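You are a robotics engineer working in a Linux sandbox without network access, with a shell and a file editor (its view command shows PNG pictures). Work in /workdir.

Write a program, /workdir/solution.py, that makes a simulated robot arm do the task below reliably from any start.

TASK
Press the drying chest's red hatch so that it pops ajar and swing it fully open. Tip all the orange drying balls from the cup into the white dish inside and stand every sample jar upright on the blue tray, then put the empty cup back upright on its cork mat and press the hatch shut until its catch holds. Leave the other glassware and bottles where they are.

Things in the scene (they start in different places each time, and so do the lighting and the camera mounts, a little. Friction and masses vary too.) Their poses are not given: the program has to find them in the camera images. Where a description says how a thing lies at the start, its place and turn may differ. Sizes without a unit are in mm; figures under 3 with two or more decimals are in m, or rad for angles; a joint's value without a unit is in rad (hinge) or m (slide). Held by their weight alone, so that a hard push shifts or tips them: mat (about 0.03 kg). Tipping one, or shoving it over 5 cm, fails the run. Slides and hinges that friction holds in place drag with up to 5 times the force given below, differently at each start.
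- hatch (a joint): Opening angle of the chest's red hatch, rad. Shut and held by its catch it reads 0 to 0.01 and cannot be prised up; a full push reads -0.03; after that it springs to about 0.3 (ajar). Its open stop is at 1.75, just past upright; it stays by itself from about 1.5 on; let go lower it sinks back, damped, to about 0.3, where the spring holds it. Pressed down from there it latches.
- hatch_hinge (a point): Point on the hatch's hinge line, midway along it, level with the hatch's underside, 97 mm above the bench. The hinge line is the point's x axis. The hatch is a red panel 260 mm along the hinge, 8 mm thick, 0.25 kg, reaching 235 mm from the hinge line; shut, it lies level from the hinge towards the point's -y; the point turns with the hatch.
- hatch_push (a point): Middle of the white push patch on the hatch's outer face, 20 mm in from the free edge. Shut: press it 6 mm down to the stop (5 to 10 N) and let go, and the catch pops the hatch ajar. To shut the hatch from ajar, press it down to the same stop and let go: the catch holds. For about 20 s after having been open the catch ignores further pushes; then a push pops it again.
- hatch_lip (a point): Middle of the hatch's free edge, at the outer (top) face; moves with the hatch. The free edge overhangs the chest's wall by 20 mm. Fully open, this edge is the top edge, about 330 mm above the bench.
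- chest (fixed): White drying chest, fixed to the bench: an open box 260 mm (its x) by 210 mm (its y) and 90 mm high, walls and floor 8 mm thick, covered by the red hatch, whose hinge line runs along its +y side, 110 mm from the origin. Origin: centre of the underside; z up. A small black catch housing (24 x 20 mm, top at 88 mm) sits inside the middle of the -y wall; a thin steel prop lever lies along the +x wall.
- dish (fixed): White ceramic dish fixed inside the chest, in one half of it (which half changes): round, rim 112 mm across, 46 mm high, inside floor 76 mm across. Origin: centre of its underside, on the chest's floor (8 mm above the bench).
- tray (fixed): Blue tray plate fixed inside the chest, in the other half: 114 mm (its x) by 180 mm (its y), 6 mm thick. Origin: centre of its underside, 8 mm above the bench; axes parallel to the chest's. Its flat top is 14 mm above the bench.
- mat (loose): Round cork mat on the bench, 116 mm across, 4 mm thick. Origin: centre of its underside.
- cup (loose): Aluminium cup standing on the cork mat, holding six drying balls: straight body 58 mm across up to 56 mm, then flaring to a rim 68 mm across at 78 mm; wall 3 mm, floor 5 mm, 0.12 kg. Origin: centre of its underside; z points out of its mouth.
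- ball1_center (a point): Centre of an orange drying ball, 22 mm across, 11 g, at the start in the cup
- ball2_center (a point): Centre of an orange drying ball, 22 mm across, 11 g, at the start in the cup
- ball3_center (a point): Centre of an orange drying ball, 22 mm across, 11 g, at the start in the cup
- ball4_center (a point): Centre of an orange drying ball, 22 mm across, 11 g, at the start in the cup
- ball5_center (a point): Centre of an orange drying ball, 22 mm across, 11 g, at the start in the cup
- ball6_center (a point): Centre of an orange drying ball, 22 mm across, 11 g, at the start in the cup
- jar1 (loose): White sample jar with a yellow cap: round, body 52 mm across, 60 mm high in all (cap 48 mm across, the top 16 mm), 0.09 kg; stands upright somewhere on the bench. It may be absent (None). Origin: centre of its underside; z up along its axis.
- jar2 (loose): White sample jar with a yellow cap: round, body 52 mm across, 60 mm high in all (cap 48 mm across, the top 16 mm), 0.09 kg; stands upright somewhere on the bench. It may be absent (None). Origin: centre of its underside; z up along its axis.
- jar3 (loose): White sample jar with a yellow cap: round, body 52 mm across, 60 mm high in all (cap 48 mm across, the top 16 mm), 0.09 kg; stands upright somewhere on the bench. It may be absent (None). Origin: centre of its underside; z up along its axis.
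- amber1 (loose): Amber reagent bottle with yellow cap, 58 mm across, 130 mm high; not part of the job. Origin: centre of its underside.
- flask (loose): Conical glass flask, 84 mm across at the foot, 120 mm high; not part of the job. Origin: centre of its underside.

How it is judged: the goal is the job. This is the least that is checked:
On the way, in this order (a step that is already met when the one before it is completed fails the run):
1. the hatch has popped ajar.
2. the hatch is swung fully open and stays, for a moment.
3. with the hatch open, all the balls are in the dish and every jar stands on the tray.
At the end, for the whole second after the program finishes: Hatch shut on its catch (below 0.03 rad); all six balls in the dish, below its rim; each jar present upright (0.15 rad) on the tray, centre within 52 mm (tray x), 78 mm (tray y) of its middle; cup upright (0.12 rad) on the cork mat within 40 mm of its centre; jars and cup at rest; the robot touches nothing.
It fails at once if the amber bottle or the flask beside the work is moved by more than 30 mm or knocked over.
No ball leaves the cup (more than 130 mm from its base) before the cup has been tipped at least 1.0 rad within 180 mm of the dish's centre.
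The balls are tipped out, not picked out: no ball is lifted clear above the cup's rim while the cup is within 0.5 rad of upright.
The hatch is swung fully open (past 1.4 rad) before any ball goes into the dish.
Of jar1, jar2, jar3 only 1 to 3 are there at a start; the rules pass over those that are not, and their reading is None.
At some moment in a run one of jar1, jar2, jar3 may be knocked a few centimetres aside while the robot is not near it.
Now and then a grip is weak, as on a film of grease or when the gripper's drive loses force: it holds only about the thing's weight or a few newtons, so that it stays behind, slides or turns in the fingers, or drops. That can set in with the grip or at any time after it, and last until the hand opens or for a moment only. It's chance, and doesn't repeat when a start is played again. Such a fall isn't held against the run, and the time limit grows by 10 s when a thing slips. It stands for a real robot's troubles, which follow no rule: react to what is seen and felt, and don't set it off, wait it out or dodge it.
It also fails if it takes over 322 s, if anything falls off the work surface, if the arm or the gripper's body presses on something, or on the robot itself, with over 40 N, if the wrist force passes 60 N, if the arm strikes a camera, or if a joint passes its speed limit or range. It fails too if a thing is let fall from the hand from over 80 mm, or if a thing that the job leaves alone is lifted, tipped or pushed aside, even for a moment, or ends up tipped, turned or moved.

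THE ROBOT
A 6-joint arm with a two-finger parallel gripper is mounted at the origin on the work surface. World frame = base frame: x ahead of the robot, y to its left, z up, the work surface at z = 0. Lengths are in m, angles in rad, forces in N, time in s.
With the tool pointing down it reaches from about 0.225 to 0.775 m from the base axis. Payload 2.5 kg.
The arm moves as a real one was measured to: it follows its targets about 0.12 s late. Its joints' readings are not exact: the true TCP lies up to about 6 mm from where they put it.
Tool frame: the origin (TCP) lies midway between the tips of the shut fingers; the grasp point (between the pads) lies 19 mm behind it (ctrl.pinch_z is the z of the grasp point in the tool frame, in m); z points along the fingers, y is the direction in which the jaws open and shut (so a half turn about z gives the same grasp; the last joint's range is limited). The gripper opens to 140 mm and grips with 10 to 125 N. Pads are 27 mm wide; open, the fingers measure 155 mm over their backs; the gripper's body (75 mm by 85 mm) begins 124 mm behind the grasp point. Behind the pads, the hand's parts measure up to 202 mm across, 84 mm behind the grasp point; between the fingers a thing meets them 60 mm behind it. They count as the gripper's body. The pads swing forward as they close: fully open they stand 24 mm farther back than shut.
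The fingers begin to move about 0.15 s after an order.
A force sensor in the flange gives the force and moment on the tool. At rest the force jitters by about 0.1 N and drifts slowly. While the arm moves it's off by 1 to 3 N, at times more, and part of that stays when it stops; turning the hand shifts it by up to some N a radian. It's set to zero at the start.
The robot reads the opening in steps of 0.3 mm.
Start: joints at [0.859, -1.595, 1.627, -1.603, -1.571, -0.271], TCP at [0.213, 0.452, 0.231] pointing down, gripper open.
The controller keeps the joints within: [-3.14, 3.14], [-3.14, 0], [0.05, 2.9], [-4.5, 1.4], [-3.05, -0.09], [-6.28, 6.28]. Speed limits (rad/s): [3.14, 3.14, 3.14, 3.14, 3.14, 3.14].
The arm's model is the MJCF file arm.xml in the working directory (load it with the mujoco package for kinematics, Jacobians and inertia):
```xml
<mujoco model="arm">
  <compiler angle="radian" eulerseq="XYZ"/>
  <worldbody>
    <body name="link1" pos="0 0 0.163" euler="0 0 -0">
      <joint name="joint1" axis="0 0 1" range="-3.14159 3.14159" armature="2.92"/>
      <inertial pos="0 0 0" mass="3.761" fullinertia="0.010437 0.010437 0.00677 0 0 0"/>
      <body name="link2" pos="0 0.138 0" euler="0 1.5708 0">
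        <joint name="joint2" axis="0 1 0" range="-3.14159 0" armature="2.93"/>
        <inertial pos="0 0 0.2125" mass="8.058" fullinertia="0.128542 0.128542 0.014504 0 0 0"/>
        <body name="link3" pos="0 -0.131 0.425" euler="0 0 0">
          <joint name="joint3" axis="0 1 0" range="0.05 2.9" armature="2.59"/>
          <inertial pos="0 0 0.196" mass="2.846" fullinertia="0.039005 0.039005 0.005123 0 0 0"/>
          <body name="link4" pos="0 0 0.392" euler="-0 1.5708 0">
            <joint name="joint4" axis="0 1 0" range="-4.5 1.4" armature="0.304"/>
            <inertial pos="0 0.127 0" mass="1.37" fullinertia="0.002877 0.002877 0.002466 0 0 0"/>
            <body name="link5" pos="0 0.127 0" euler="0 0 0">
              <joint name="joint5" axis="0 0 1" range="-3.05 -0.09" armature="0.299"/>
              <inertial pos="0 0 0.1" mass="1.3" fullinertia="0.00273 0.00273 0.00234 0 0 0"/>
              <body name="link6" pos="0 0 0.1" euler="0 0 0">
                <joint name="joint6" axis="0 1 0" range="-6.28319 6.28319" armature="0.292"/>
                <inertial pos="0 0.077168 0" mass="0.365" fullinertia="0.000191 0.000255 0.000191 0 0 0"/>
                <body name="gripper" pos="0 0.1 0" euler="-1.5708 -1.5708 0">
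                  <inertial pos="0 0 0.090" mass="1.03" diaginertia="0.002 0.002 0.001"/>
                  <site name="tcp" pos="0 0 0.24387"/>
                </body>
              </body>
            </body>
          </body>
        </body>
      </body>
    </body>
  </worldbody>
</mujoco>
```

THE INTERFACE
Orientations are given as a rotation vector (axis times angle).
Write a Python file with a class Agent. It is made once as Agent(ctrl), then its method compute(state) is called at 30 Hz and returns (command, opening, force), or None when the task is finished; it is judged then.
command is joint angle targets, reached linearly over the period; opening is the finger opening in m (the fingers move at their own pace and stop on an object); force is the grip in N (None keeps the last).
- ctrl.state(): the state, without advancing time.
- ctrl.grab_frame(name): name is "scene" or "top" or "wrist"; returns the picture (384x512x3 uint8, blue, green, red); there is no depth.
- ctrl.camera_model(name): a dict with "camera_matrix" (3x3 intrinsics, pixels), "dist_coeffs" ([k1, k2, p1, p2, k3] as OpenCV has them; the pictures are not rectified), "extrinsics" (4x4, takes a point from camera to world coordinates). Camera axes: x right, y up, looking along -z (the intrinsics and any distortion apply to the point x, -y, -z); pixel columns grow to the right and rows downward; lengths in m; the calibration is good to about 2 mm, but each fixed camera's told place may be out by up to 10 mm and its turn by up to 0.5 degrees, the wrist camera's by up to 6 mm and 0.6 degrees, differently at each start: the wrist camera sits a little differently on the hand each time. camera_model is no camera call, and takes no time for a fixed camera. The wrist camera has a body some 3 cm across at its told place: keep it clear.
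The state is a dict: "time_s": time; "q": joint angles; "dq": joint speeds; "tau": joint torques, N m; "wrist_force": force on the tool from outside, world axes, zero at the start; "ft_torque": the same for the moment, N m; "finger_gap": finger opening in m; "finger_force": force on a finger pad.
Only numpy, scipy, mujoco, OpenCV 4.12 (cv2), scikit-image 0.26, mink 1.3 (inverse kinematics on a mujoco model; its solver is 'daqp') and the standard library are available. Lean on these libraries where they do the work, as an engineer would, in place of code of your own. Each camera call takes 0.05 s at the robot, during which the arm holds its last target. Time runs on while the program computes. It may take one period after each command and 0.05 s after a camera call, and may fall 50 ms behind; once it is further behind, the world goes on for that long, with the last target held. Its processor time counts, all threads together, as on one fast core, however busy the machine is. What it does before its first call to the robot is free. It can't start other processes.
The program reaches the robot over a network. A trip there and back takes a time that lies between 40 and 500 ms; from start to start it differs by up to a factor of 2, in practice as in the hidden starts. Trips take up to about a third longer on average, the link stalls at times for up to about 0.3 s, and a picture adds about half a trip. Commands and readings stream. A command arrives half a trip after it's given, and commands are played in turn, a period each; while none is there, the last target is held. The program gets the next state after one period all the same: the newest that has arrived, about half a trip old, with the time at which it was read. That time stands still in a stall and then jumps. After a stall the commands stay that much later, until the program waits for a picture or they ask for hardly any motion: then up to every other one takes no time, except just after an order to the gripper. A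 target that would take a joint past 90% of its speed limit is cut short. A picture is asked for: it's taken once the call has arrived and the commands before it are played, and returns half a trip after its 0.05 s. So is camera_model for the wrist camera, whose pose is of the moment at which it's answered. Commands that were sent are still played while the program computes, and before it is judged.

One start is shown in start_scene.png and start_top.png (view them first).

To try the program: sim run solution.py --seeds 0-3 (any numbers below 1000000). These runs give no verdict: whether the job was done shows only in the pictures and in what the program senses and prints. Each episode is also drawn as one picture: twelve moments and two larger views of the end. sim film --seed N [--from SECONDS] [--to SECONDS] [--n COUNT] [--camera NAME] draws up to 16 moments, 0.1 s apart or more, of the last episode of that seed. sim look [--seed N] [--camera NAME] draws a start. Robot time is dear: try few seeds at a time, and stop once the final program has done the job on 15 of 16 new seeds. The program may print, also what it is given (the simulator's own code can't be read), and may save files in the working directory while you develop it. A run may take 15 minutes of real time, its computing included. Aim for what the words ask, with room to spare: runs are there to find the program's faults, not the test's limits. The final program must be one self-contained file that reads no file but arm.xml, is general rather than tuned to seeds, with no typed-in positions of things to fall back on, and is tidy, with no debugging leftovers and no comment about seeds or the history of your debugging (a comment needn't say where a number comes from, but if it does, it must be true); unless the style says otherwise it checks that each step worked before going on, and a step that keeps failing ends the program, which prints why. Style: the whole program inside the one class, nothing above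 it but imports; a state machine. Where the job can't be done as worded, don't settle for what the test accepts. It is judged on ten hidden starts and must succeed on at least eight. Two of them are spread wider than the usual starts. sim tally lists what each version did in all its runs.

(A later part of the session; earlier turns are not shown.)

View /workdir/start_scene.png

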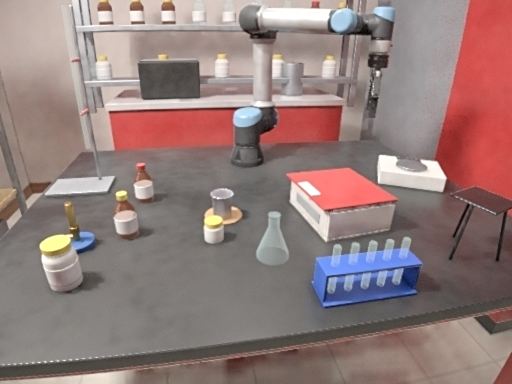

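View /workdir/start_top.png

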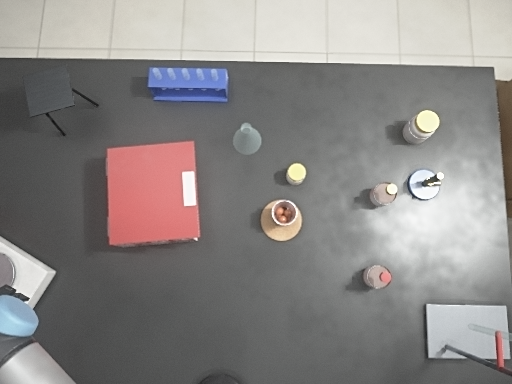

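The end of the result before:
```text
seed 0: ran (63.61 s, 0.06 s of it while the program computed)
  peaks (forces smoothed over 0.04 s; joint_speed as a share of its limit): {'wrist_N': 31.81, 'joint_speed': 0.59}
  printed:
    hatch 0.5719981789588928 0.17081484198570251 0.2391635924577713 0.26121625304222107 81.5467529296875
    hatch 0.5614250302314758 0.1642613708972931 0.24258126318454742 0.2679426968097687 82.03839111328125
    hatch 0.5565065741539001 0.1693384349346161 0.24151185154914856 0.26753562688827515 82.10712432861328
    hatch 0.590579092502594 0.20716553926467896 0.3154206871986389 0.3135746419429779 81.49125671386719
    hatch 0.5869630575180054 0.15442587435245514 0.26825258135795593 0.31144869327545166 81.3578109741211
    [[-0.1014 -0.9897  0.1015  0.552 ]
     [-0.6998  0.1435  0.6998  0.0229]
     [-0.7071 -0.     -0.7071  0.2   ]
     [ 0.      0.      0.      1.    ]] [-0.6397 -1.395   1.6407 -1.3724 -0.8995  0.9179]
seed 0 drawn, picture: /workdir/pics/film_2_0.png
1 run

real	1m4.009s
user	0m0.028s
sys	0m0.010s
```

```bash
cd /workdir; cat > dev/b.py <<'E'
import pickle,numpy as np,mujoco,cv2
np.set_printoptions(precision=4,suppress=True,linewidth=150)
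sh,log=pickle.load(open('dev/p1_0.pkl','rb'))
m=mujoco.MjModel.from_xml_path('arm.xml');D=mujoco.MjData(m)
def fk(q):
    D.qpos[:]=q;mujoco.mj_kinematics(m,D);T=np.eye(4);T[:3,:3]=D.site_xmat[0].reshape(3,3);T[:3,3]=D.site_xpos[0];return T
from scipy.spatial.transform import Rotation as R
for s in sh:
    if s['cam']=='wrist':
        X=np.linalg.inv(fk(s['q']))@s['cm']['extrinsics'];print(s['tag'],X[:3,3],R.from_matrix(X[:3,:3]).as_rotvec(),(s['q']-s['qc'])*1000,s['gap'])
ims=[s['im'] for s in sh[2:]]
print(len(ims))
while len(ims)%4: ims.append(ims[0]*0)
for k in range(0,len(ims),16):
  a=ims[k:k+16];cv2.imwrite(f'dev/v{k//16}.png',np.vstack([np.hstack(a[i:i+4]) for i in range(0,len(a),4)]))
P=[l for l in log if l[0]=='press']
for l in P[60::3]: print(round(l[1]['time_s'],2),round(fk(l[2])[2,3],4),round(fk(l[1]['q'])[2,3],4),l[1]['wrist_force'].round(1))
for l in [l for l in log if l[0]=='swing'][::10]: print(round(l[1]['time_s'],2),fk(l[1]['q'])[:3,3],l[1]['wrist_force'].round(1))
E
python dev/b.py
```

View /workdir/dev/v0.png

View /workdir/dev/v1.png

```text
hatch [ 0.0771 -0.0035 -0.2244] [2.0987 2.0975 0.2464] [ 0.0018  0.0041 -0.0039 -0.0002 -0.0037  0.0065] 0.13992
hatch [ 0.0771 -0.0035 -0.2244] [2.0987 2.0976 0.2464] [-0.0052  0.002   0.002  -0.0001  0.0047 -0.0089] 0.13992
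hatch [ 0.0771 -0.0035 -0.2244] [2.0987 2.0975 0.2464] [-0.0051  0.0044  0.0034 -0.0005 -0.0032 -0.0051] 0.13992
hatch [ 0.0771 -0.0035 -0.2244] [2.0987 2.0975 0.2464] [-0.0012  0.0052  0.0047  0.0056 -0.     -0.0055] 0.13992
bench [ 0.0771 -0.0035 -0.2244] [2.0987 2.0976 0.2464] [ 0.0004  0.0034  0.0032  0.0006 -0.0048  0.0004] 0.13992
bench [ 0.0771 -0.0035 -0.2244] [2.0987 2.0976 0.2464] [-0.0018  0.0028 -0.0006  0.0043  0.006  -0.0018] 0.13992
bench [ 0.0771 -0.0035 -0.2244] [2.0987 2.0975 0.2464] [-0.0026  0.0014 -0.0062 -0.0011 -0.0064 -0.0026] 0.13992
bench [ 0.0771 -0.0035 -0.2244] [2.0987 2.0976 0.2464] [-0.0077  0.0025 -0.0063 -0.0011 -0.0051 -0.0197] 0.13992
gap [ 0.0771 -0.0035 -0.2244] [2.0987 2.0975 0.2464] [ 0.0009 -0.0025 -0.0033  0.001  -0.0029 -0.0004] 0.0901
gap [ 0.0771 -0.0035 -0.2244] [2.0987 2.0975 0.2464] [ 0.0009 -0.0025 -0.0033  0.001  -0.0029 -0.0004] 0.055119999999999995
gap [ 0.0771 -0.0035 -0.2244] [2.0987 2.0975 0.2464] [ 0.0009 -0.0025 -0.0033  0.001  -0.0029 -0.0004] 0.0
ajar [ 0.0771 -0.0035 -0.2244] [2.0987 2.0976 0.2464] [ 0.0012  0.0049 -0.002   0.0044 -0.0035 -0.0001] -0.0
under [ 0.0771 -0.0035 -0.2244] [2.0987 2.0975 0.2464] [-0.0016  0.0056 -0.0071  0.0014  0.004   0.0011] -0.0
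swung [ 0.0771 -0.0035 -0.2244] [2.0987 2.0975 0.2464] [-0.0046 -0.0028  0.0006  0.0048  0.0064 -0.0013] 0.0
inside [ 0.0771 -0.0035 -0.2244] [2.0987 2.0976 0.2464] [-0.0011  0.0061  0.0001  0.0131 -0.0029 -0.0024] 0.13992
26
36.65 0.1099 0.1112 [-0.7 -9.6  0. ]
36.71 0.1095 0.111 [-0.8 -9.6  0.2]
36.85 0.1091 0.1104 [-0.7 -9.6  0.6]
36.92 0.1087 0.1101 [-0.3 -9.5  0.3]
37.04 0.1083 0.1096 [-0.3 -9.9 -0. ]
37.12 0.1079 0.1093 [-0.3 -9.6  0.1]
37.24 0.1075 0.1089 [ -0.9 -10.    1.2]
37.34 0.1071 0.1085 [ -0.6 -10.1   1.4]
37.45 0.1067 0.1081 [ -0.7 -10.2   1.2]
37.52 0.1063 0.1078 [ -0.7 -10.4   1.4]
37.62 0.1059 0.1075 [ -0.6 -10.4   1.1]
37.73 0.1055 0.107 [ -0.7 -10.6   1.4]
37.85 0.1051 0.1066 [ -1.  -10.5   1.6]
37.95 0.1047 0.1062 [ -0.7 -10.2   1.6]
38.04 0.1043 0.1058 [ -1.  -10.1   1.5]
38.09 0.1039 0.1056 [ -0.8 -10.3   1.4]
38.23 0.1035 0.1051 [ -1.1 -10.8   1.9]
38.35 0.1031 0.1046 [ -1.  -10.6   3.1]
38.43 0.1027 0.1044 [ -1.3 -11.    3.9]
38.53 0.1023 0.104 [ -1.5 -10.5   3.8]
38.59 0.1019 0.1037 [ -1.3 -10.8   3.6]
38.73 0.1015 0.1032 [ -1.6 -10.3   3.6]
38.81 0.1011 0.1029 [ -1.6 -10.6   3.4]
38.92 0.1007 0.1024 [ -2.2 -10.7   6. ]
39.05 0.1003 0.1023 [ -4.1 -10.6  10.5]
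39.14 0.0999 0.1022 [ -5.3 -10.3  13. ]
39.25 0.0999 0.1021 [ -7.4 -10.6  17.5]
39.33 0.0999 0.102 [ -8.7 -10.6  20.5]
39.45 0.0999 0.1019 [-11.3 -10.9  26.3]
39.54 0.0999 0.1018 [-12.5 -11.   29.2]
39.64 0.0999 0.1018 [-12.5 -10.6  29.4]
39.75 0.0999 0.1018 [-12.6 -10.7  29.4]
39.84 0.0999 0.1018 [-12.7 -10.6  29.5]
39.93 0.1 0.1018 [-12.6 -10.7  29.8]
40.0 0.1009 0.1018 [-12.6 -10.7  29.6]
40.13 0.1031 0.1018 [-12.5 -10.6  29.2]
40.24 0.1068 0.1019 [-11.3 -10.7  26.1]
40.32 0.1122 0.1021 [ -8.3 -10.8  17.6]
40.45 0.1191 0.1033 [ -0.4 -10.    0.3]
40.52 0.1274 0.1057 [ -0.2 -10.    0.5]
40.64 0.1367 0.1114 [-0.5 -9.4  0.5]
40.75 0.1466 0.1186 [-0.6 -9.6 -0.1]
40.82 0.1566 0.1238 [-0.4 -9.2 -0. ]
40.95 0.1663 0.1358 [-0.5 -9.8 -0.4]
41.04 0.1753 0.1446 [-0.7 -9.2  0.5]
41.14 0.1832 0.154 [-0.7 -9.1 -0.1]
41.25 0.1896 0.1644 [-0.5 -9.8 -0.4]
41.34 0.1945 0.1728 [-0.1 -8.9 -0.3]
41.44 0.1977 0.1809 [-0.4 -9.7 -0.7]
41.49 0.1994 0.1845 [-0.6 -9.3 -0.7]
41.63 0.2 0.1926 [-0.6 -9.6 -0.3]
45.18 [0.5522 0.024  0.1629] [-0.  -7.9 -3.2]
45.52 [0.5522 0.0248 0.1436] [-0.3 -8.3 -3.4]
45.84 [0.5546 0.0405 0.1384] [-0.2 -9.  -2.9]
46.18 [0.5594 0.0745 0.1277] [-0.2 -7.9 -3.4]
46.51 [0.5604 0.0813 0.1256] [-0.5 -8.2 -3.6]
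47.62 [0.5605 0.0813 0.1256] [-0.4 -8.5 -3.4]
47.96 [0.5605 0.0813 0.1257] [-0.2 -8.2 -3.3]
48.26 [0.5605 0.0815 0.1268] [-0.4 -8.4 -3.3]
48.62 [0.5605 0.0823 0.1317] [-0.1 -8.6 -5.1]
48.95 [0.5608 0.0843 0.1411] [ 0.4 -8.1 -5.3]
49.3 [0.5614 0.0884 0.1565] [ 0.1 -8.  -4.5]
49.63 [0.5624 0.0952 0.1753] [-0.3 -8.  -5.1]
49.94 [0.5639 0.1055 0.1968] [-0.3 -7.6 -5.1]
50.29 [0.5664 0.1225 0.2229] [ 0.2 -8.1 -5.3]
50.61 [0.5693 0.1427 0.246 ] [-0.9 -7.5 -4.9]
50.96 [0.5731 0.1687 0.268 ] [-0.4 -7.4 -3.8]
51.29 [0.5764 0.1913 0.2819] [-0.2 -8.2 -3.6]
51.63 [0.5804 0.2188 0.2943] [-0.4 -8.3 -4.1]
51.97 [0.5838 0.2423 0.3015] [-0.7 -8.4 -4.2]
52.28 [0.5866 0.2618 0.3052] [-0.3 -8.7 -3.8]
52.63 [0.5891 0.2786 0.3069] [-0.  -8.5 -3.5]
52.95 [0.5906 0.2892 0.3072] [-0.  -8.5 -3.4]
53.3 [0.5916 0.2959 0.3072] [-0.  -8.2 -3.3]
53.59 [0.5919 0.2982 0.3071] [-0.4 -8.2 -3.5]
53.96 [0.592  0.2987 0.3071] [-0.8 -8.5 -3.4]
```

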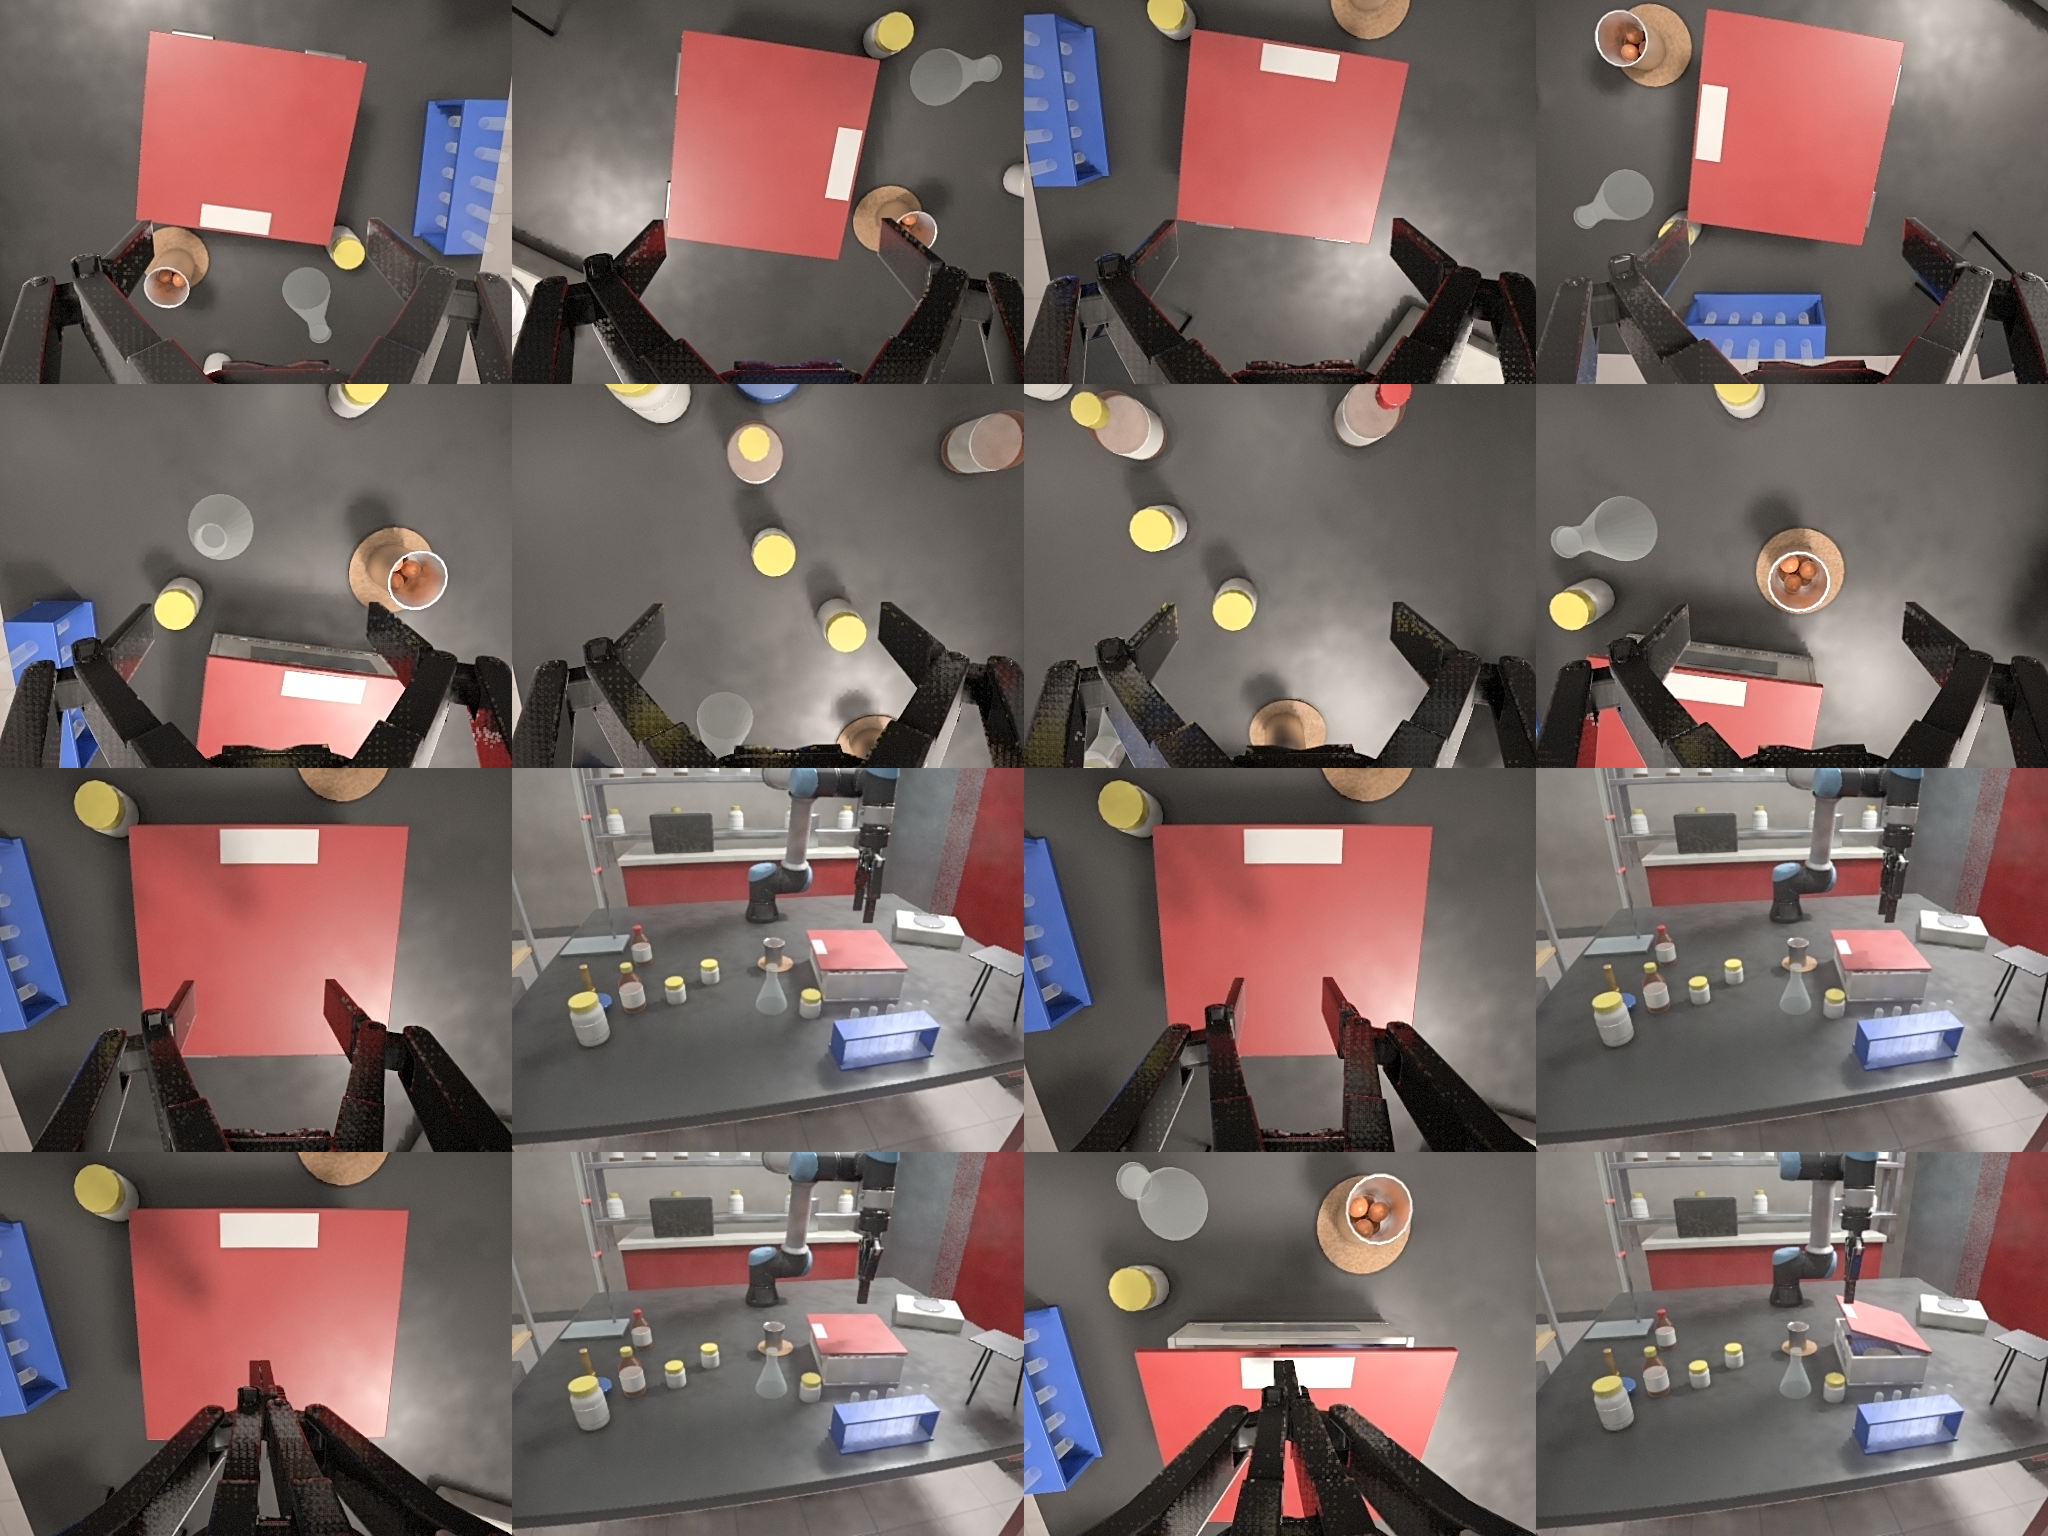

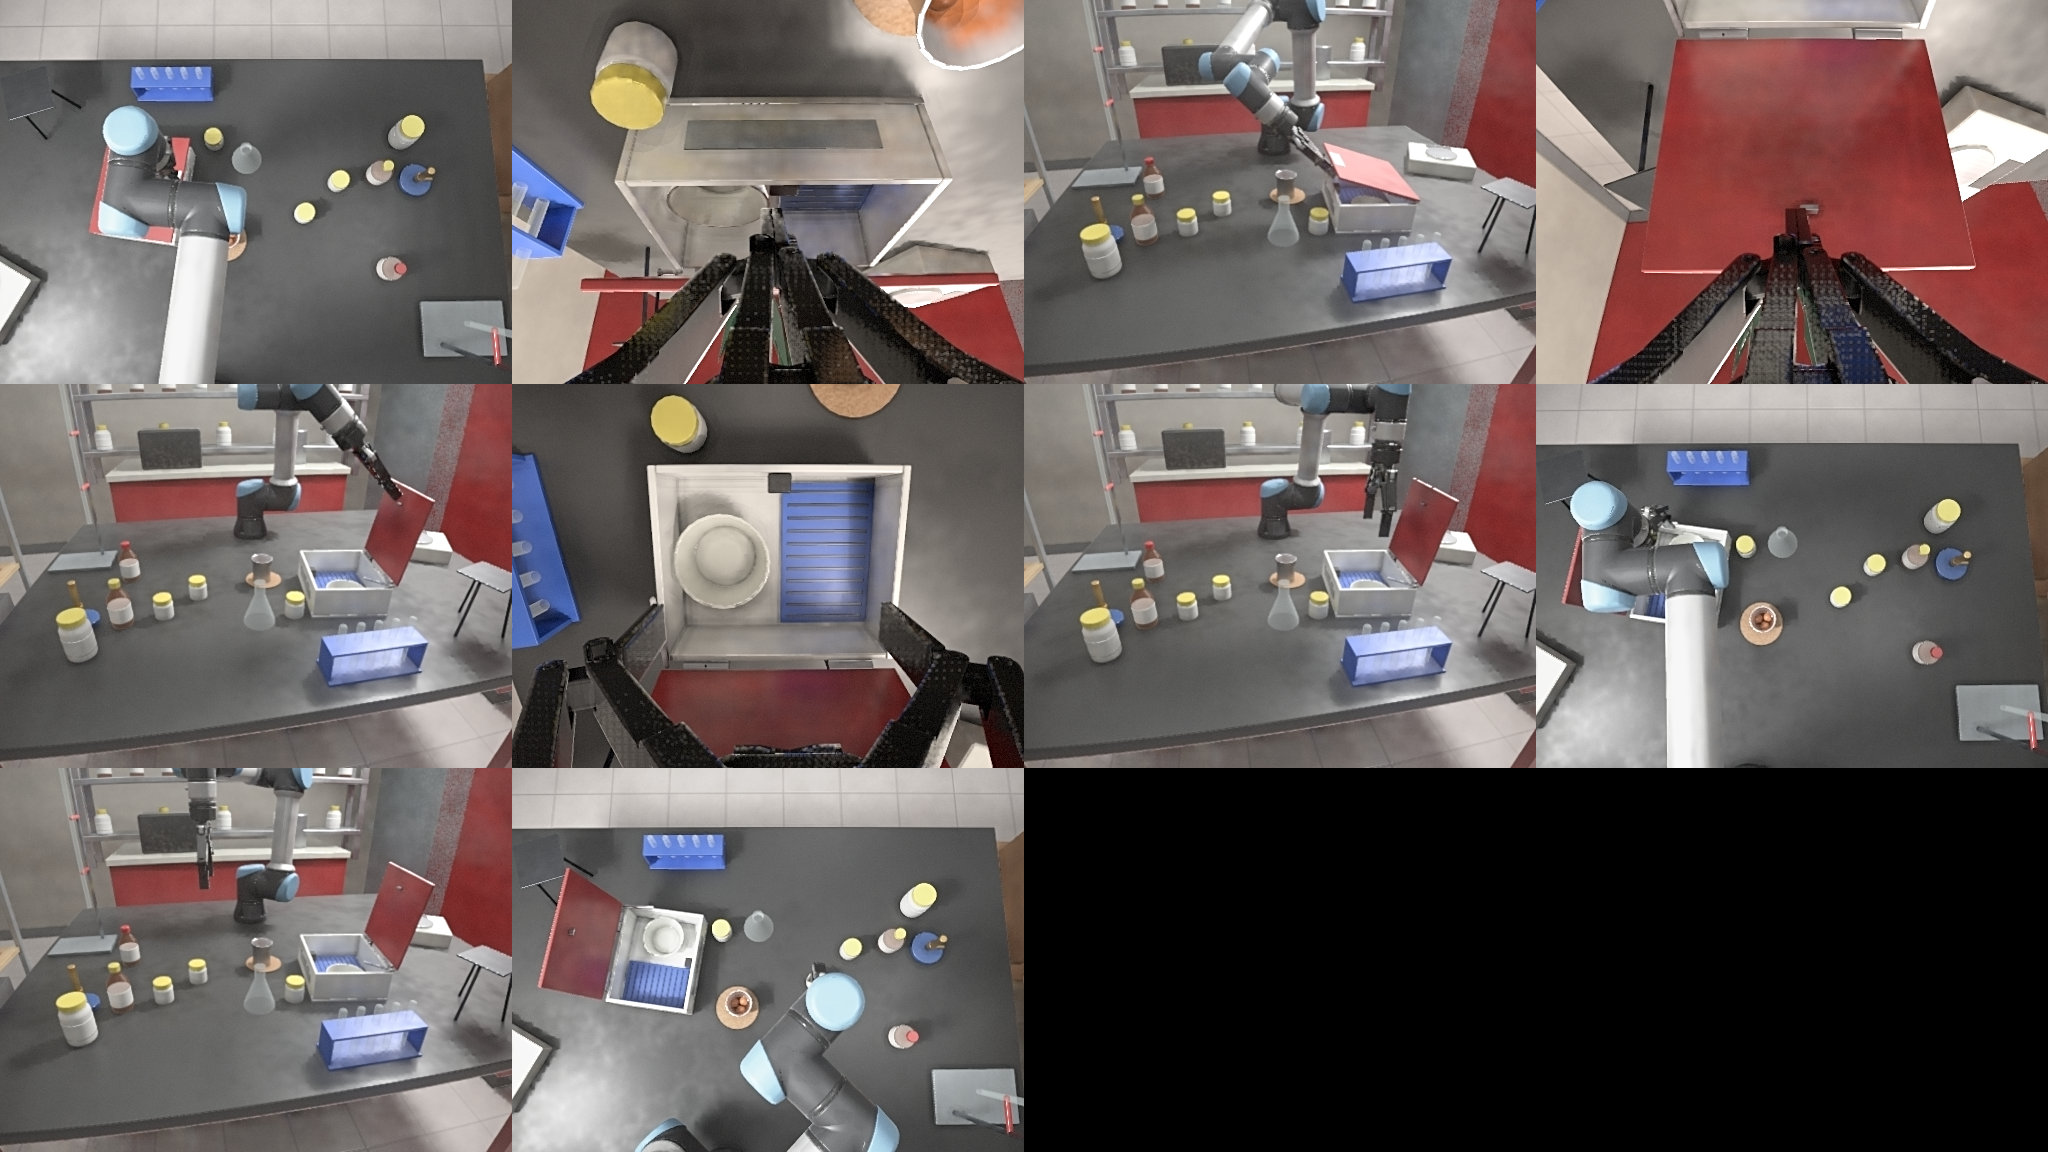

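```bash
cd /workdir; for s in $(seq 16 47); do f=$(sim look --seed $s --camera top | awk '{print $2}'); mv $f dev/top_$s.png; done
cat > dev/c.py <<'E'
import pickle,numpy as np,cv2,mujoco
print(mujoco.__version__)
sh,log=pickle.load(open('dev/p1_0.pkl','rb'))
g=lambda t,c:[s for s in sh if s['tag']==t and s['cam']==c][0]
def proj(c,P):
    E=c['extrinsics'];p=(P-E[:3,3])@E[:3,:3]*[1,-1,-1];x=p[...,:2]/p[...,2:];x=x*(1+c['dist_coeffs'][0]*(x**2).sum(-1,keepdims=True));return x*c['camera_matrix'][0,0]+c['camera_matrix'][:2,2]
s=g('inside','wrist');o=[]
for z in [.014,.054,.09]:
    X,Y=np.meshgrid(np.arange(-160,160,.5)/1e3,np.arange(-160,160,.5)/1e3);yaw=np.radians(-8.2)
    P=np.stack([.563+X*np.cos(yaw)-Y*np.sin(yaw),.172+X*np.sin(yaw)+Y*np.cos(yaw),X*0+z],-1)
    o.append(cv2.remap(s['im'],proj(s['cm'],P).astype(np.float32),None,cv2.INTER_CUBIC))
a=np.hstack(o)
b=np.hstack([cv2.resize(g('open','scene')['im'][80:240,280:440],(640,640),interpolation=cv2.INTER_CUBIC),cv2.resize(g('open','top')['im'][100:260,50:210],(640,640),interpolation=cv2.INTER_CUBIC),cv2.resize(g('under','wrist')['im'][150:350,60:260],(640,640),interpolation=cv2.INTER_CUBIC)])
cv2.imwrite('dev/v.png',np.vstack([a,b]))
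im=[cv2.imread(f'dev/top_{s}.png')[40:330,60:470] for s in range(16,46)]
cv2.imwrite('dev/v1.png',np.vstack([np.hstack(im[i*5:i*5+5]) for i in range(6)]))
E
python dev/c.py
```

View /workdir/dev/v.png

View /workdir/dev/v1.png

```text
3.10.0
```

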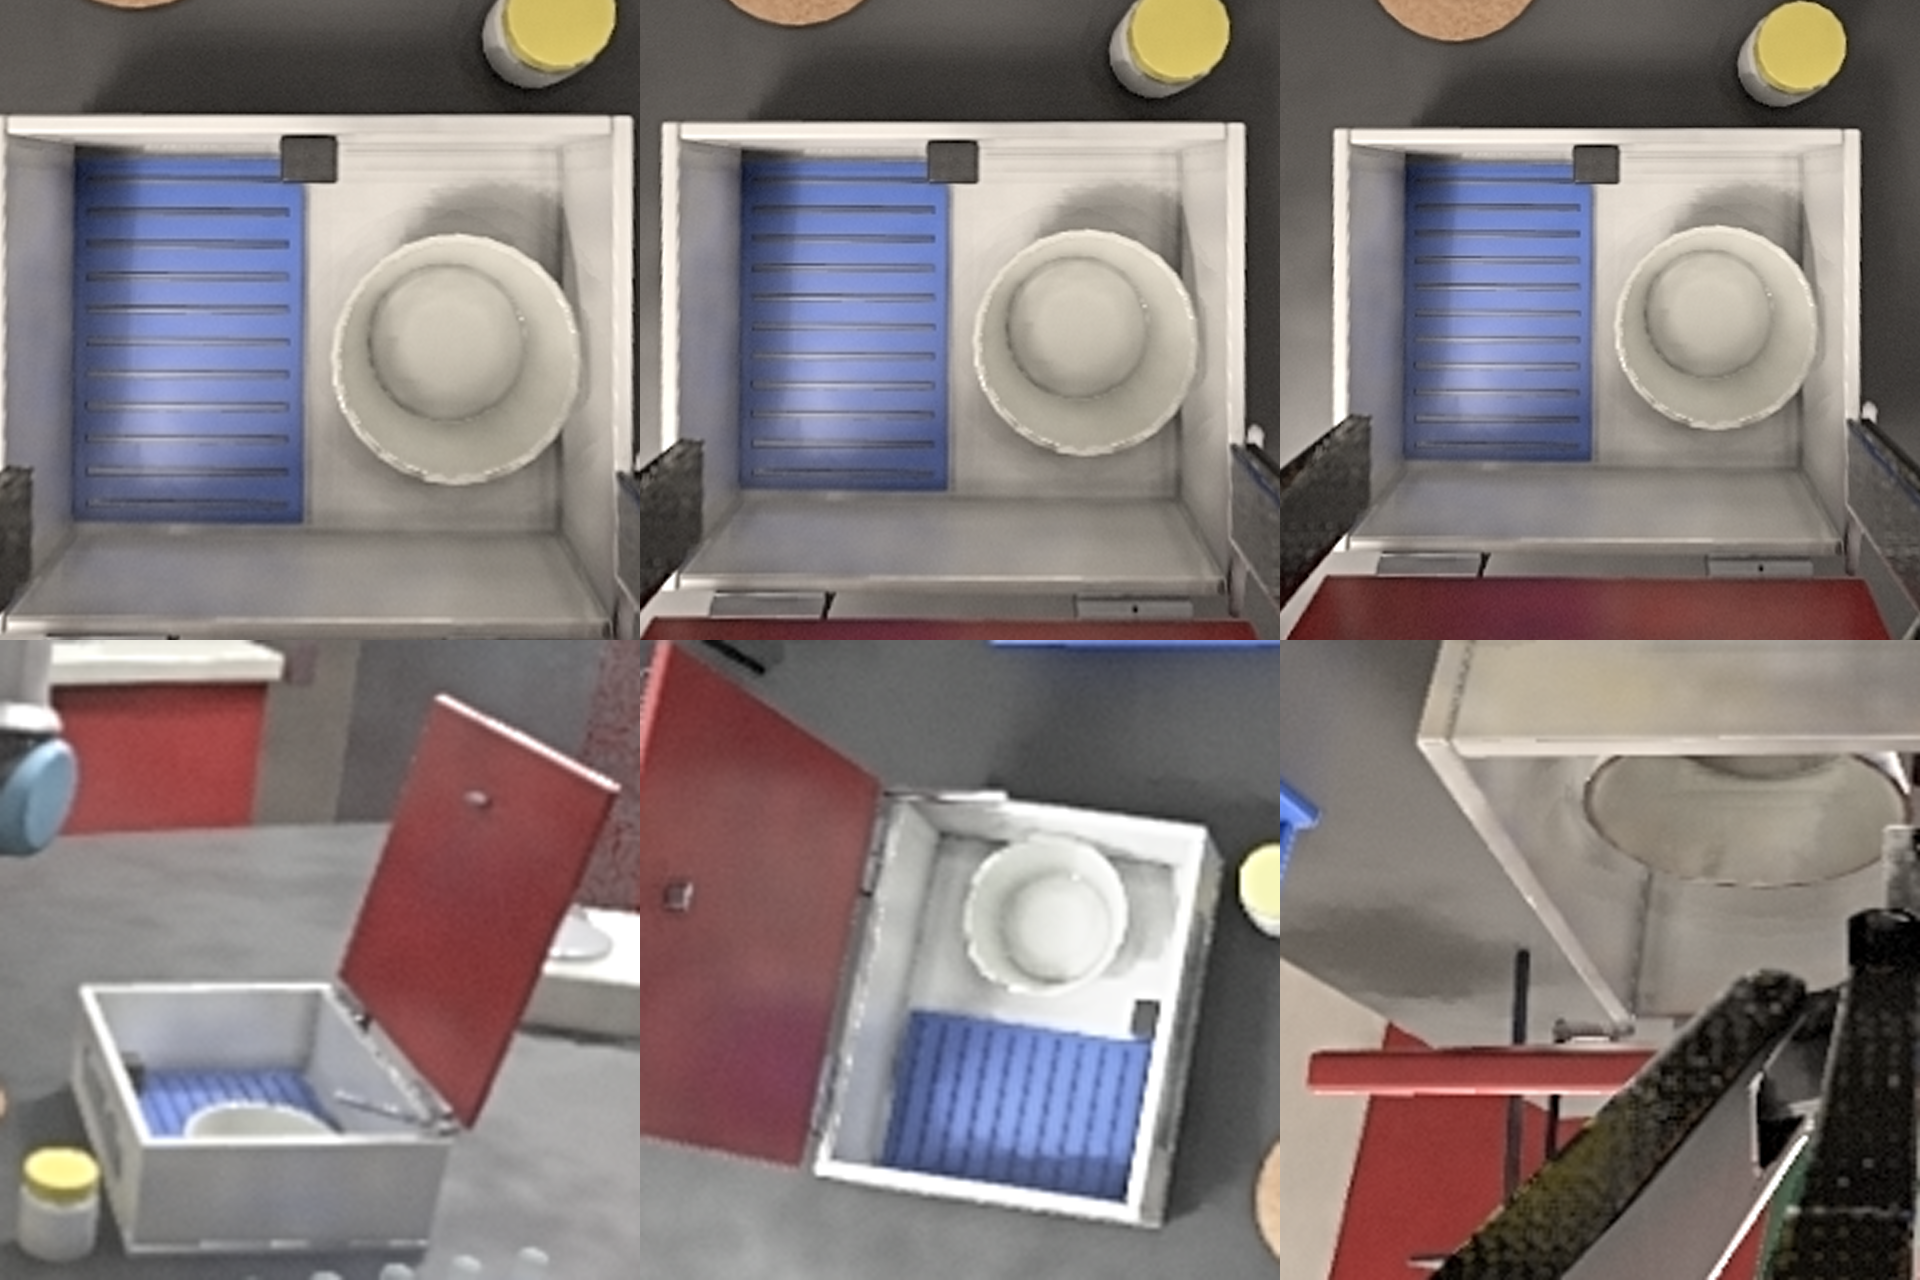

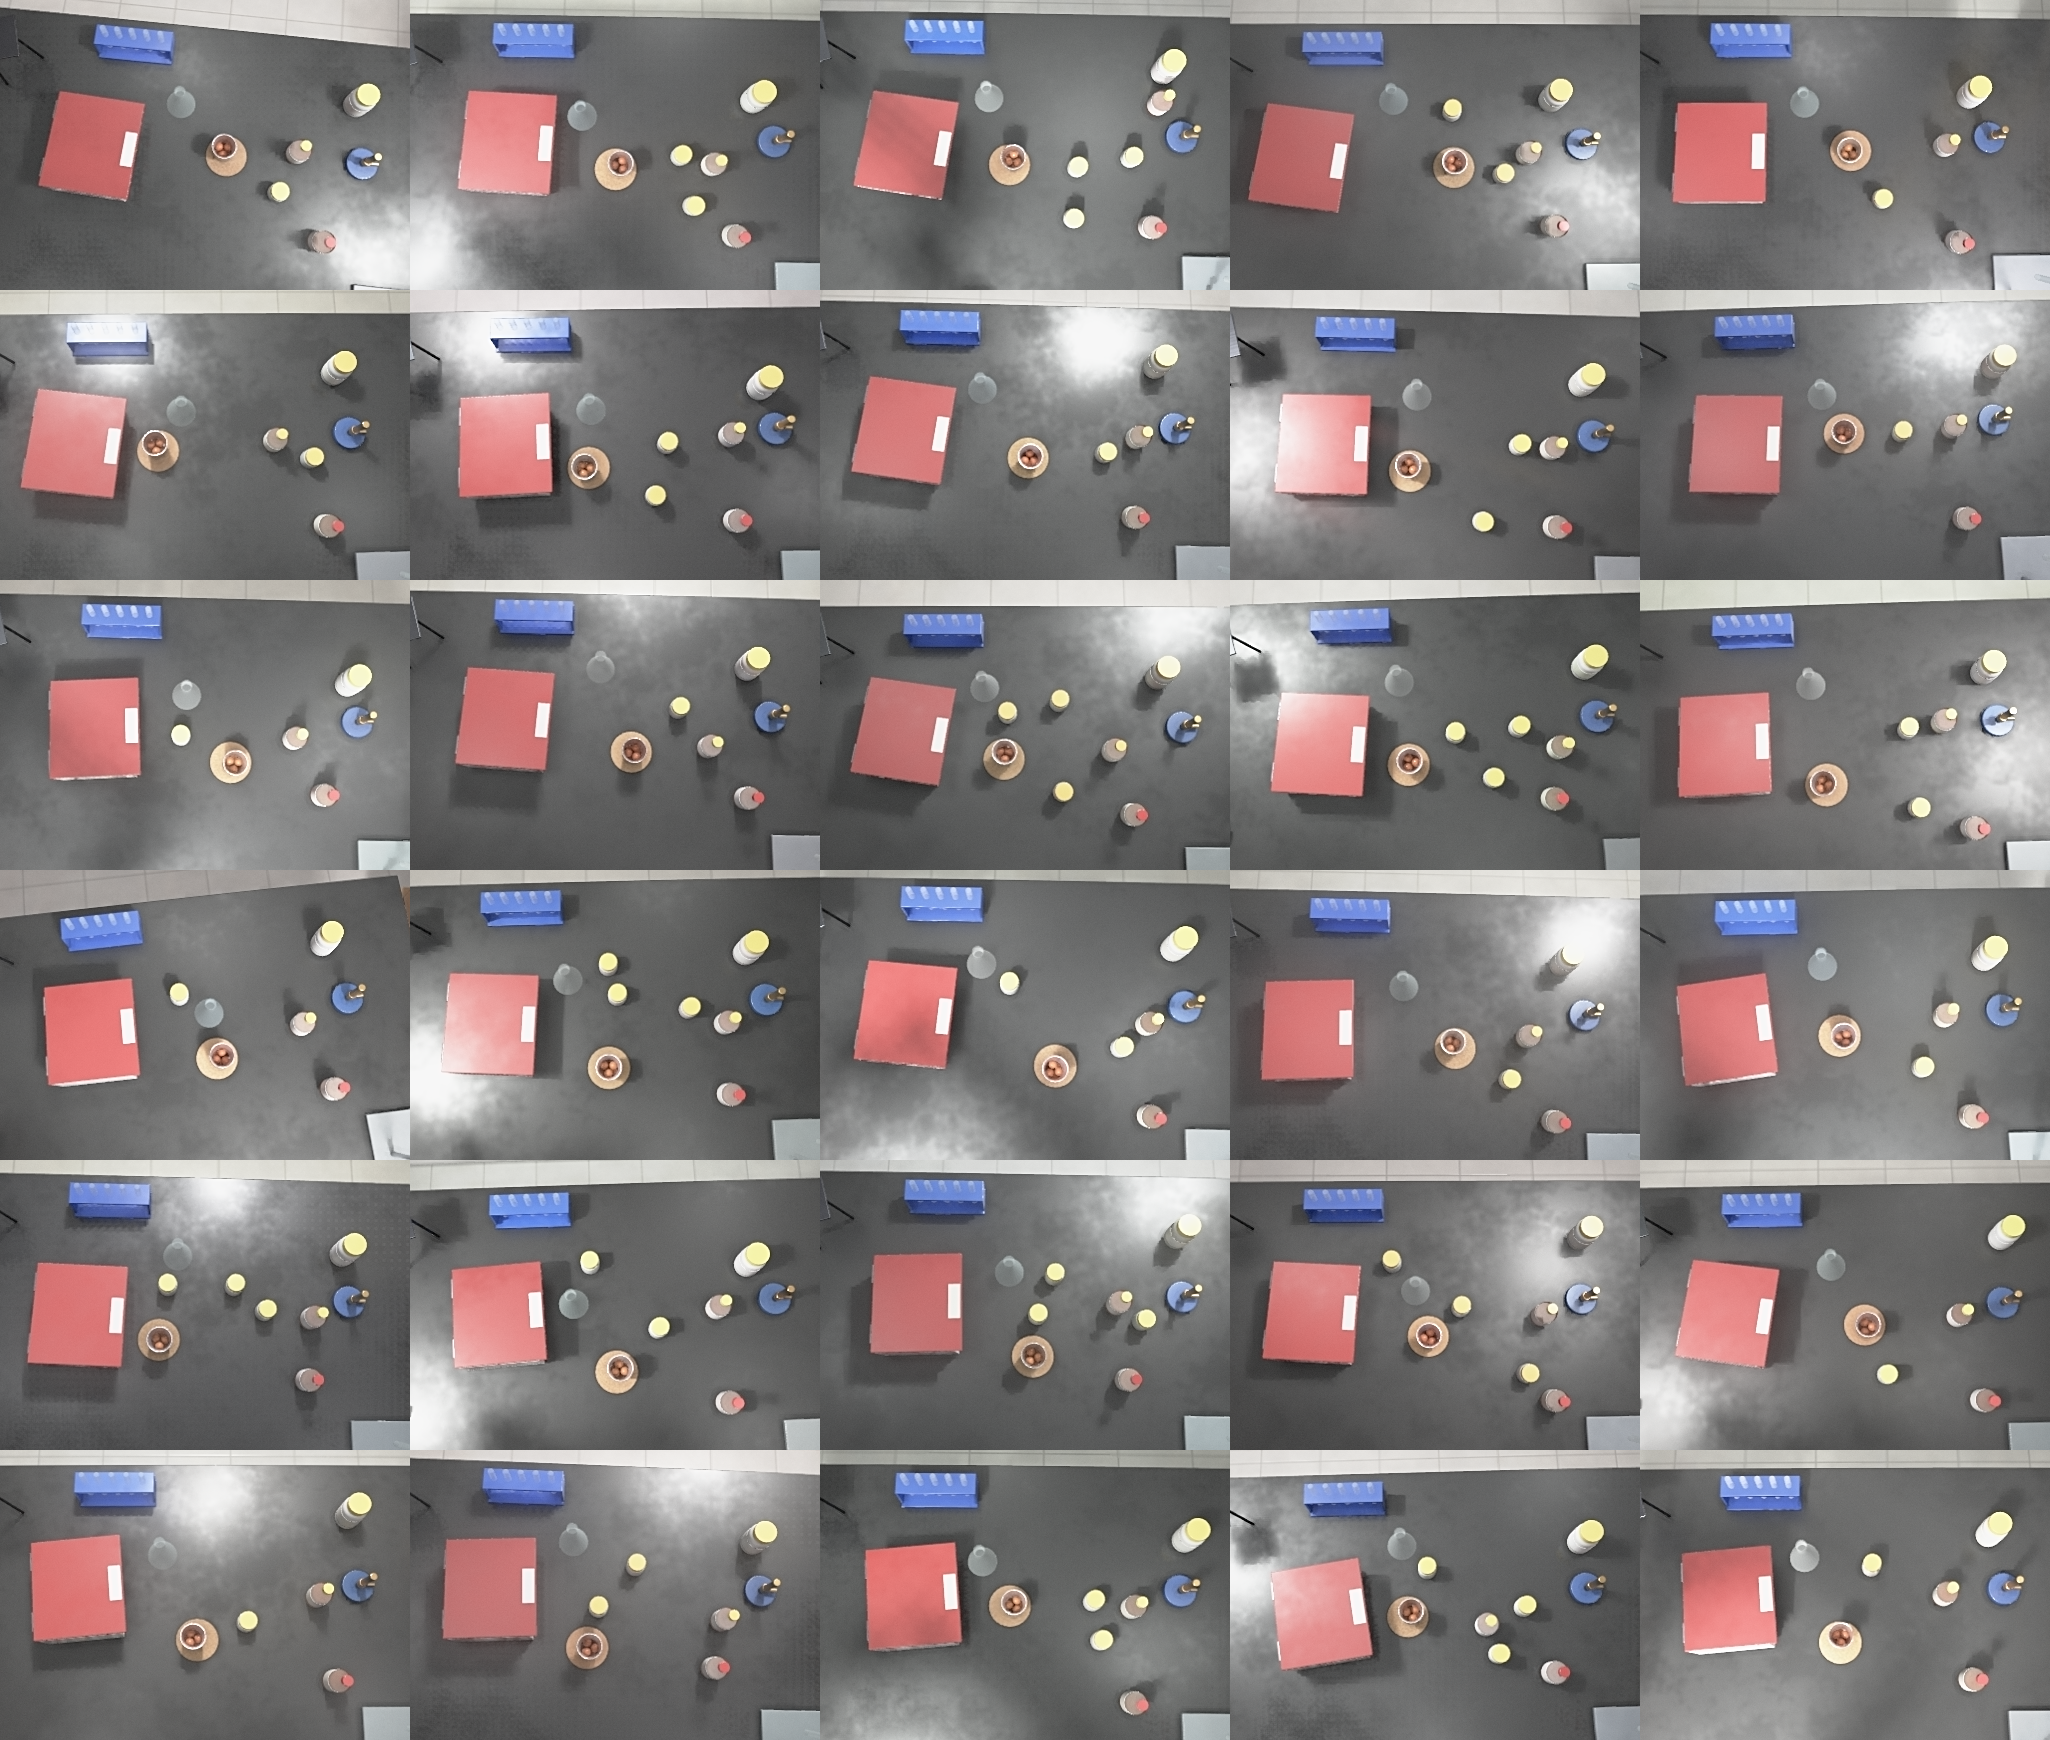

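```bash
cd /workdir; cat > dev/d.py <<'E'
import numpy as np,cv2
for s in range(0,48):
    im=cv2.imread(f'dev/top_{s}.png'); h=cv2.cvtColor(cv2.GaussianBlur(im,(0,0),.7),cv2.COLOR_BGR2HSV)
    m=((h[...,0]>9)&(h[...,0]<45)&(h[...,1]>28)&(h[...,2]>100)).astype(np.uint8); m[:90]=0;m[:,470:]=0
    m=cv2.morphologyEx(m,cv2.MORPH_OPEN,np.ones((3,3)))
    n,l,st,c=cv2.connectedComponentsWithStats(m)
    r=(((h[...,0]<8)|(h[...,0]>170))&(h[...,1]>25));r[:,215:]=0;r[:110]=0;r[270:]=0; r=cv2.erode(r.astype(np.uint8),np.ones((5,5)))>0
    print(s,'hatchS',np.percentile(h[r][:,1],[0,5,50]).astype(int),r.sum(),' '.join(f"{st[i,4]}:{','.join(map(str,np.median(h[l==i],0).astype(int)))}" for i in range(1,n) if st[i,4]>60))
import pickle
sh,log=pickle.load(open('dev/p1_0.pkl','rb'))
im=[s for s in sh if s['tag']=='bench'][3]['im'];h=cv2.cvtColor(im,cv2.COLOR_BGR2HSV)
for p in [(255,181),(270,186),(258,195),(280,205),(264,155),(235,170),(30,225),(90,145),(90,100)]: print(p,im[p[1],p[0]],h[p[1],p[0]])
E
python dev/d.py
```

```text
0 hatchS [ 50  81 101] 8509 523:29,70,246 351:29,50,247 315:19,45,216 153:18,64,152 316:29,52,247 318:29,55,247 1316:14,68,180
1 hatchS [ 59  91 111] 8050 402:30,34,247 309:30,41,247 160:18,60,152 285:13,42,219 1552:16,68,210 190:11,45,207
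2 hatchS [44 66 91] 8223 500:26,85,241 1205:14,69,187 63:15,65,119 305:27,73,244 311:28,62,246 311:16,62,158 317:26,79,229
3 hatchS [34 57 98] 8163 524:26,86,242 352:28,59,245 325:27,64,246 1100:13,72,170 69:19,62,149 295:18,54,197 319:26,73,244
4 hatchS [ 43  87 111] 7988 500:29,61,247 263:29,39,247 254:29,44,247 235:23,39,229 152:21,53,147 1061:18,57,236 282:29,35,247
5 hatchS [47 67 93] 8211 496:27,86,242 311:28,60,246 224:23,62,197 1070:18,64,217 301:29,60,247 323:28,67,245
6 hatchS [ 41  80 113] 8654 524:28,72,246 312:29,61,246 98:20,57,146 422:16,47,206 1447:16,64,205 266:13,42,205
7 hatchS [ 56  86 113] 8333 536:27,80,243 1230:14,63,180 196:24,62,187 337:28,64,245
8 hatchS [ 54  98 126] 8808 521:29,67,246 329:29,55,246 91:20,62,143 398:16,43,202 1466:17,66,196 195:11,34,204
9 hatchS [47 75 95] 8080 513:27,74,246 320:28,56,247 324:28,52,247 67:21,61,166 387:14,49,214 337:28,57,247 1310:16,70,218
10 hatchS [ 33  81 111] 8444 484:29,77,243 288:30,58,246 310:30,60,246 129:18,66,145 361:13,50,180 1004:15,72,190 88:10,42,170
11 hatchS [ 52  92 117] 8249 494:30,48,247 384:16,41,221 172:19,62,151 232:30,31,248 100:30,30,250 1245:18,59,227 278:15,39,222
12 hatchS [ 54  83 104] 8601 388:29,32,247 330:29,44,247 346:14,39,186 1418:14,63,188 268:29,37,247 181:11,37,184
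13 hatchS [26 45 81] 8205 415:27,86,237 310:27,68,243 358:28,56,245 67:16,65,127 269:20,58,180 1567:15,66,186
14 hatchS [52 78 98] 8361 478:28,44,247 134:21,48,145 380:26,59,238 363:27,58,245 365:27,60,244 1096:15,67,198 216:23,64,188
15 hatchS [ 26  40 108] 9406 370:29,44,245 76:18,47,149 1160:14,63,210 373:29,45,247
16 hatchS [ 60  92 122] 8145 524:29,63,247 994:14,70,204 265:21,49,193 346:29,46,247
17 hatchS [28 56 94] 9090 538:27,79,244 140:17,63,143 321:28,67,246 1139:15,62,226 349:17,45,199 355:28,61,246 106:10,34,194
18 hatchS [ 52  85 111] 7985 485:29,56,247 238:24,46,221 165:21,57,153 1113:15,66,216 244:30,34,247 62:10,98,203 133:30,30,248 86:30,30,250
19 hatchS [ 49  78 111] 8664 542:27,66,246 330:26,67,245 287:18,41,202 1053:15,59,187 356:26,54,246
20 hatchS [ 55  93 120] 8680 505:28,72,246 142:17,57,137 1488:13,66,186 240:23,55,188 384:28,53,247
21 hatchS [27 44 92] 9672 505:26,84,244 362:16,49,176 1175:14,67,173 336:26,71,245 222:12,42,166
22 hatchS [37 65 99] 8633 532:26,86,242 165:17,71,134 210:23,63,184 340:27,67,245 1385:14,68,170 347:26,72,242
23 hatchS [ 57  84 107] 8147 387:29,33,247 98:22,48,160 368:16,40,182 1069:17,58,204 351:28,51,247 181:13,38,174
24 hatchS [28 32 66] 7518 522:27,76,244 322:28,68,246 359:14,48,187 1131:14,65,181 324:28,69,245
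25 hatchS [28 70 98] 8663 167:24,33,192 1069:12,61,190 240:19,41,190 369:25,58,237
26 hatchS [ 43  82 109] 8285 509:30,42,247 143:22,43,163 193:30,32,247 318:15,37,221 1501:17,55,216 153:11,36,221
27 hatchS [ 58  84 112] 8257 554:29,70,245 361:28,59,242 1042:15,63,196 221:23,61,182
28 hatchS [ 54  83 101] 8077 192:26,35,228 361:26,61,236 358:25,64,241 82:24,47,167 388:15,46,179 1008:16,67,173 356:25,74,241 173:12,39,170
29 hatchS [27 46 92] 8085 537:28,86,238 324:28,73,241 333:29,64,245 405:19,53,164 1064:14,67,185 336:28,72,241 227:15,45,160
30 hatchS [36 75 99] 8977 391:29,31,247 247:17,37,212 299:29,38,247 1237:14,60,215 363:29,42,247
31 hatchS [ 54  98 122] 8303 479:28,71,246 293:28,56,247 141:17,63,141 266:22,46,229 1152:17,52,229
32 hatchS [28 41 79] 8039 537:27,90,240 333:28,69,246 326:28,69,246 323:27,76,243 253:21,69,189 1264:16,66,211
33 hatchS [ 57  92 118] 8742 531:29,63,247 283:29,39,247 173:19,60,145 389:14,48,193 244:29,34,248 1149:14,59,202 80:10,101,232 248:12,45,189
34 hatchS [ 27  39 111] 9792 67:22,41,164 380:14,39,186 1140:14,63,199 419:26,60,235 114:10,37,168
35 hatchS [ 27  79 111] 8927 555:29,54,247 151:21,55,142 411:15,40,223 1166:16,52,226 325:29,36,247 231:13,34,227
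36 hatchS [ 54  87 115] 9074 529:28,72,244 378:28,53,239 354:28,55,243 84:18,58,152 333:28,64,243 210:24,62,170 1082:14,63,178
37 hatchS [ 43  71 100] 8428 522:29,72,245 301:29,56,247 231:24,55,198 303:29,58,246 1413:15,64,220
38 hatchS [ 48  79 108] 8530 134:26,42,150 363:29,57,239 391:14,40,185 384:28,59,238 382:29,58,241 1437:15,70,169 121:10,38,177
39 hatchS [ 56  84 108] 8479 111:28,30,248 97:22,50,142 332:25,68,239 372:25,58,241 180:15,38,186 1058:14,68,205 384:25,66,238
40 hatchS [ 26  50 101] 8918 513:29,79,240 1154:13,66,205 236:22,64,171 347:29,57,246
41 hatchS [ 54  86 117] 8611 394:28,71,246 67:17,63,166 417:13,56,170 404:27,57,242 1184:14,63,189
42 hatchS [ 26  64 103] 9182 552:27,62,246 370:25,58,234 113:19,50,154 415:25,62,231 249:21,59,181 1094:12,70,174
43 hatchS [ 39  95 122] 8880 540:28,83,242 1236:15,71,193 325:29,62,246 389:15,50,177 353:29,55,247 211:12,42,177
44 hatchS [33 52 87] 8215 526:27,82,242 317:28,61,246 1114:14,71,181 312:28,70,245 220:23,52,208 326:28,71,245
45 hatchS [ 53  88 113] 8292 523:29,62,247 327:28,58,247 155:18,57,150 435:13,52,207 1161:21,44,245 221:11,49,206
46 hatchS [ 62  91 116] 8123 513:29,55,247 295:29,57,246 180:19,52,157 277:30,41,247 398:13,43,212 1327:17,68,166 192:11,40,217
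47 hatchS [37 60 97] 8461 548:26,87,243 385:26,59,242 64:17,72,176 215:22,65,187 330:25,75,243 1167:14,68,206
(255, 181) [134 186 255] [ 13 121 255]
(270, 186) [105 154 241] [ 11 144 241]
(258, 195) [ 86 129 208] [ 11 150 208]
(280, 205) [ 84 110 164] [ 10 124 164]
(264, 155) [ 88 113 145] [ 13 100 145]
(235, 170) [ 94 121 155] [ 13 100 155]
(30, 225) [129 234 255] [ 25 126 255]
(90, 145) [128 134 135] [ 26  13 135]
(90, 100) [ 98 103 108] [ 15  24 108]
```

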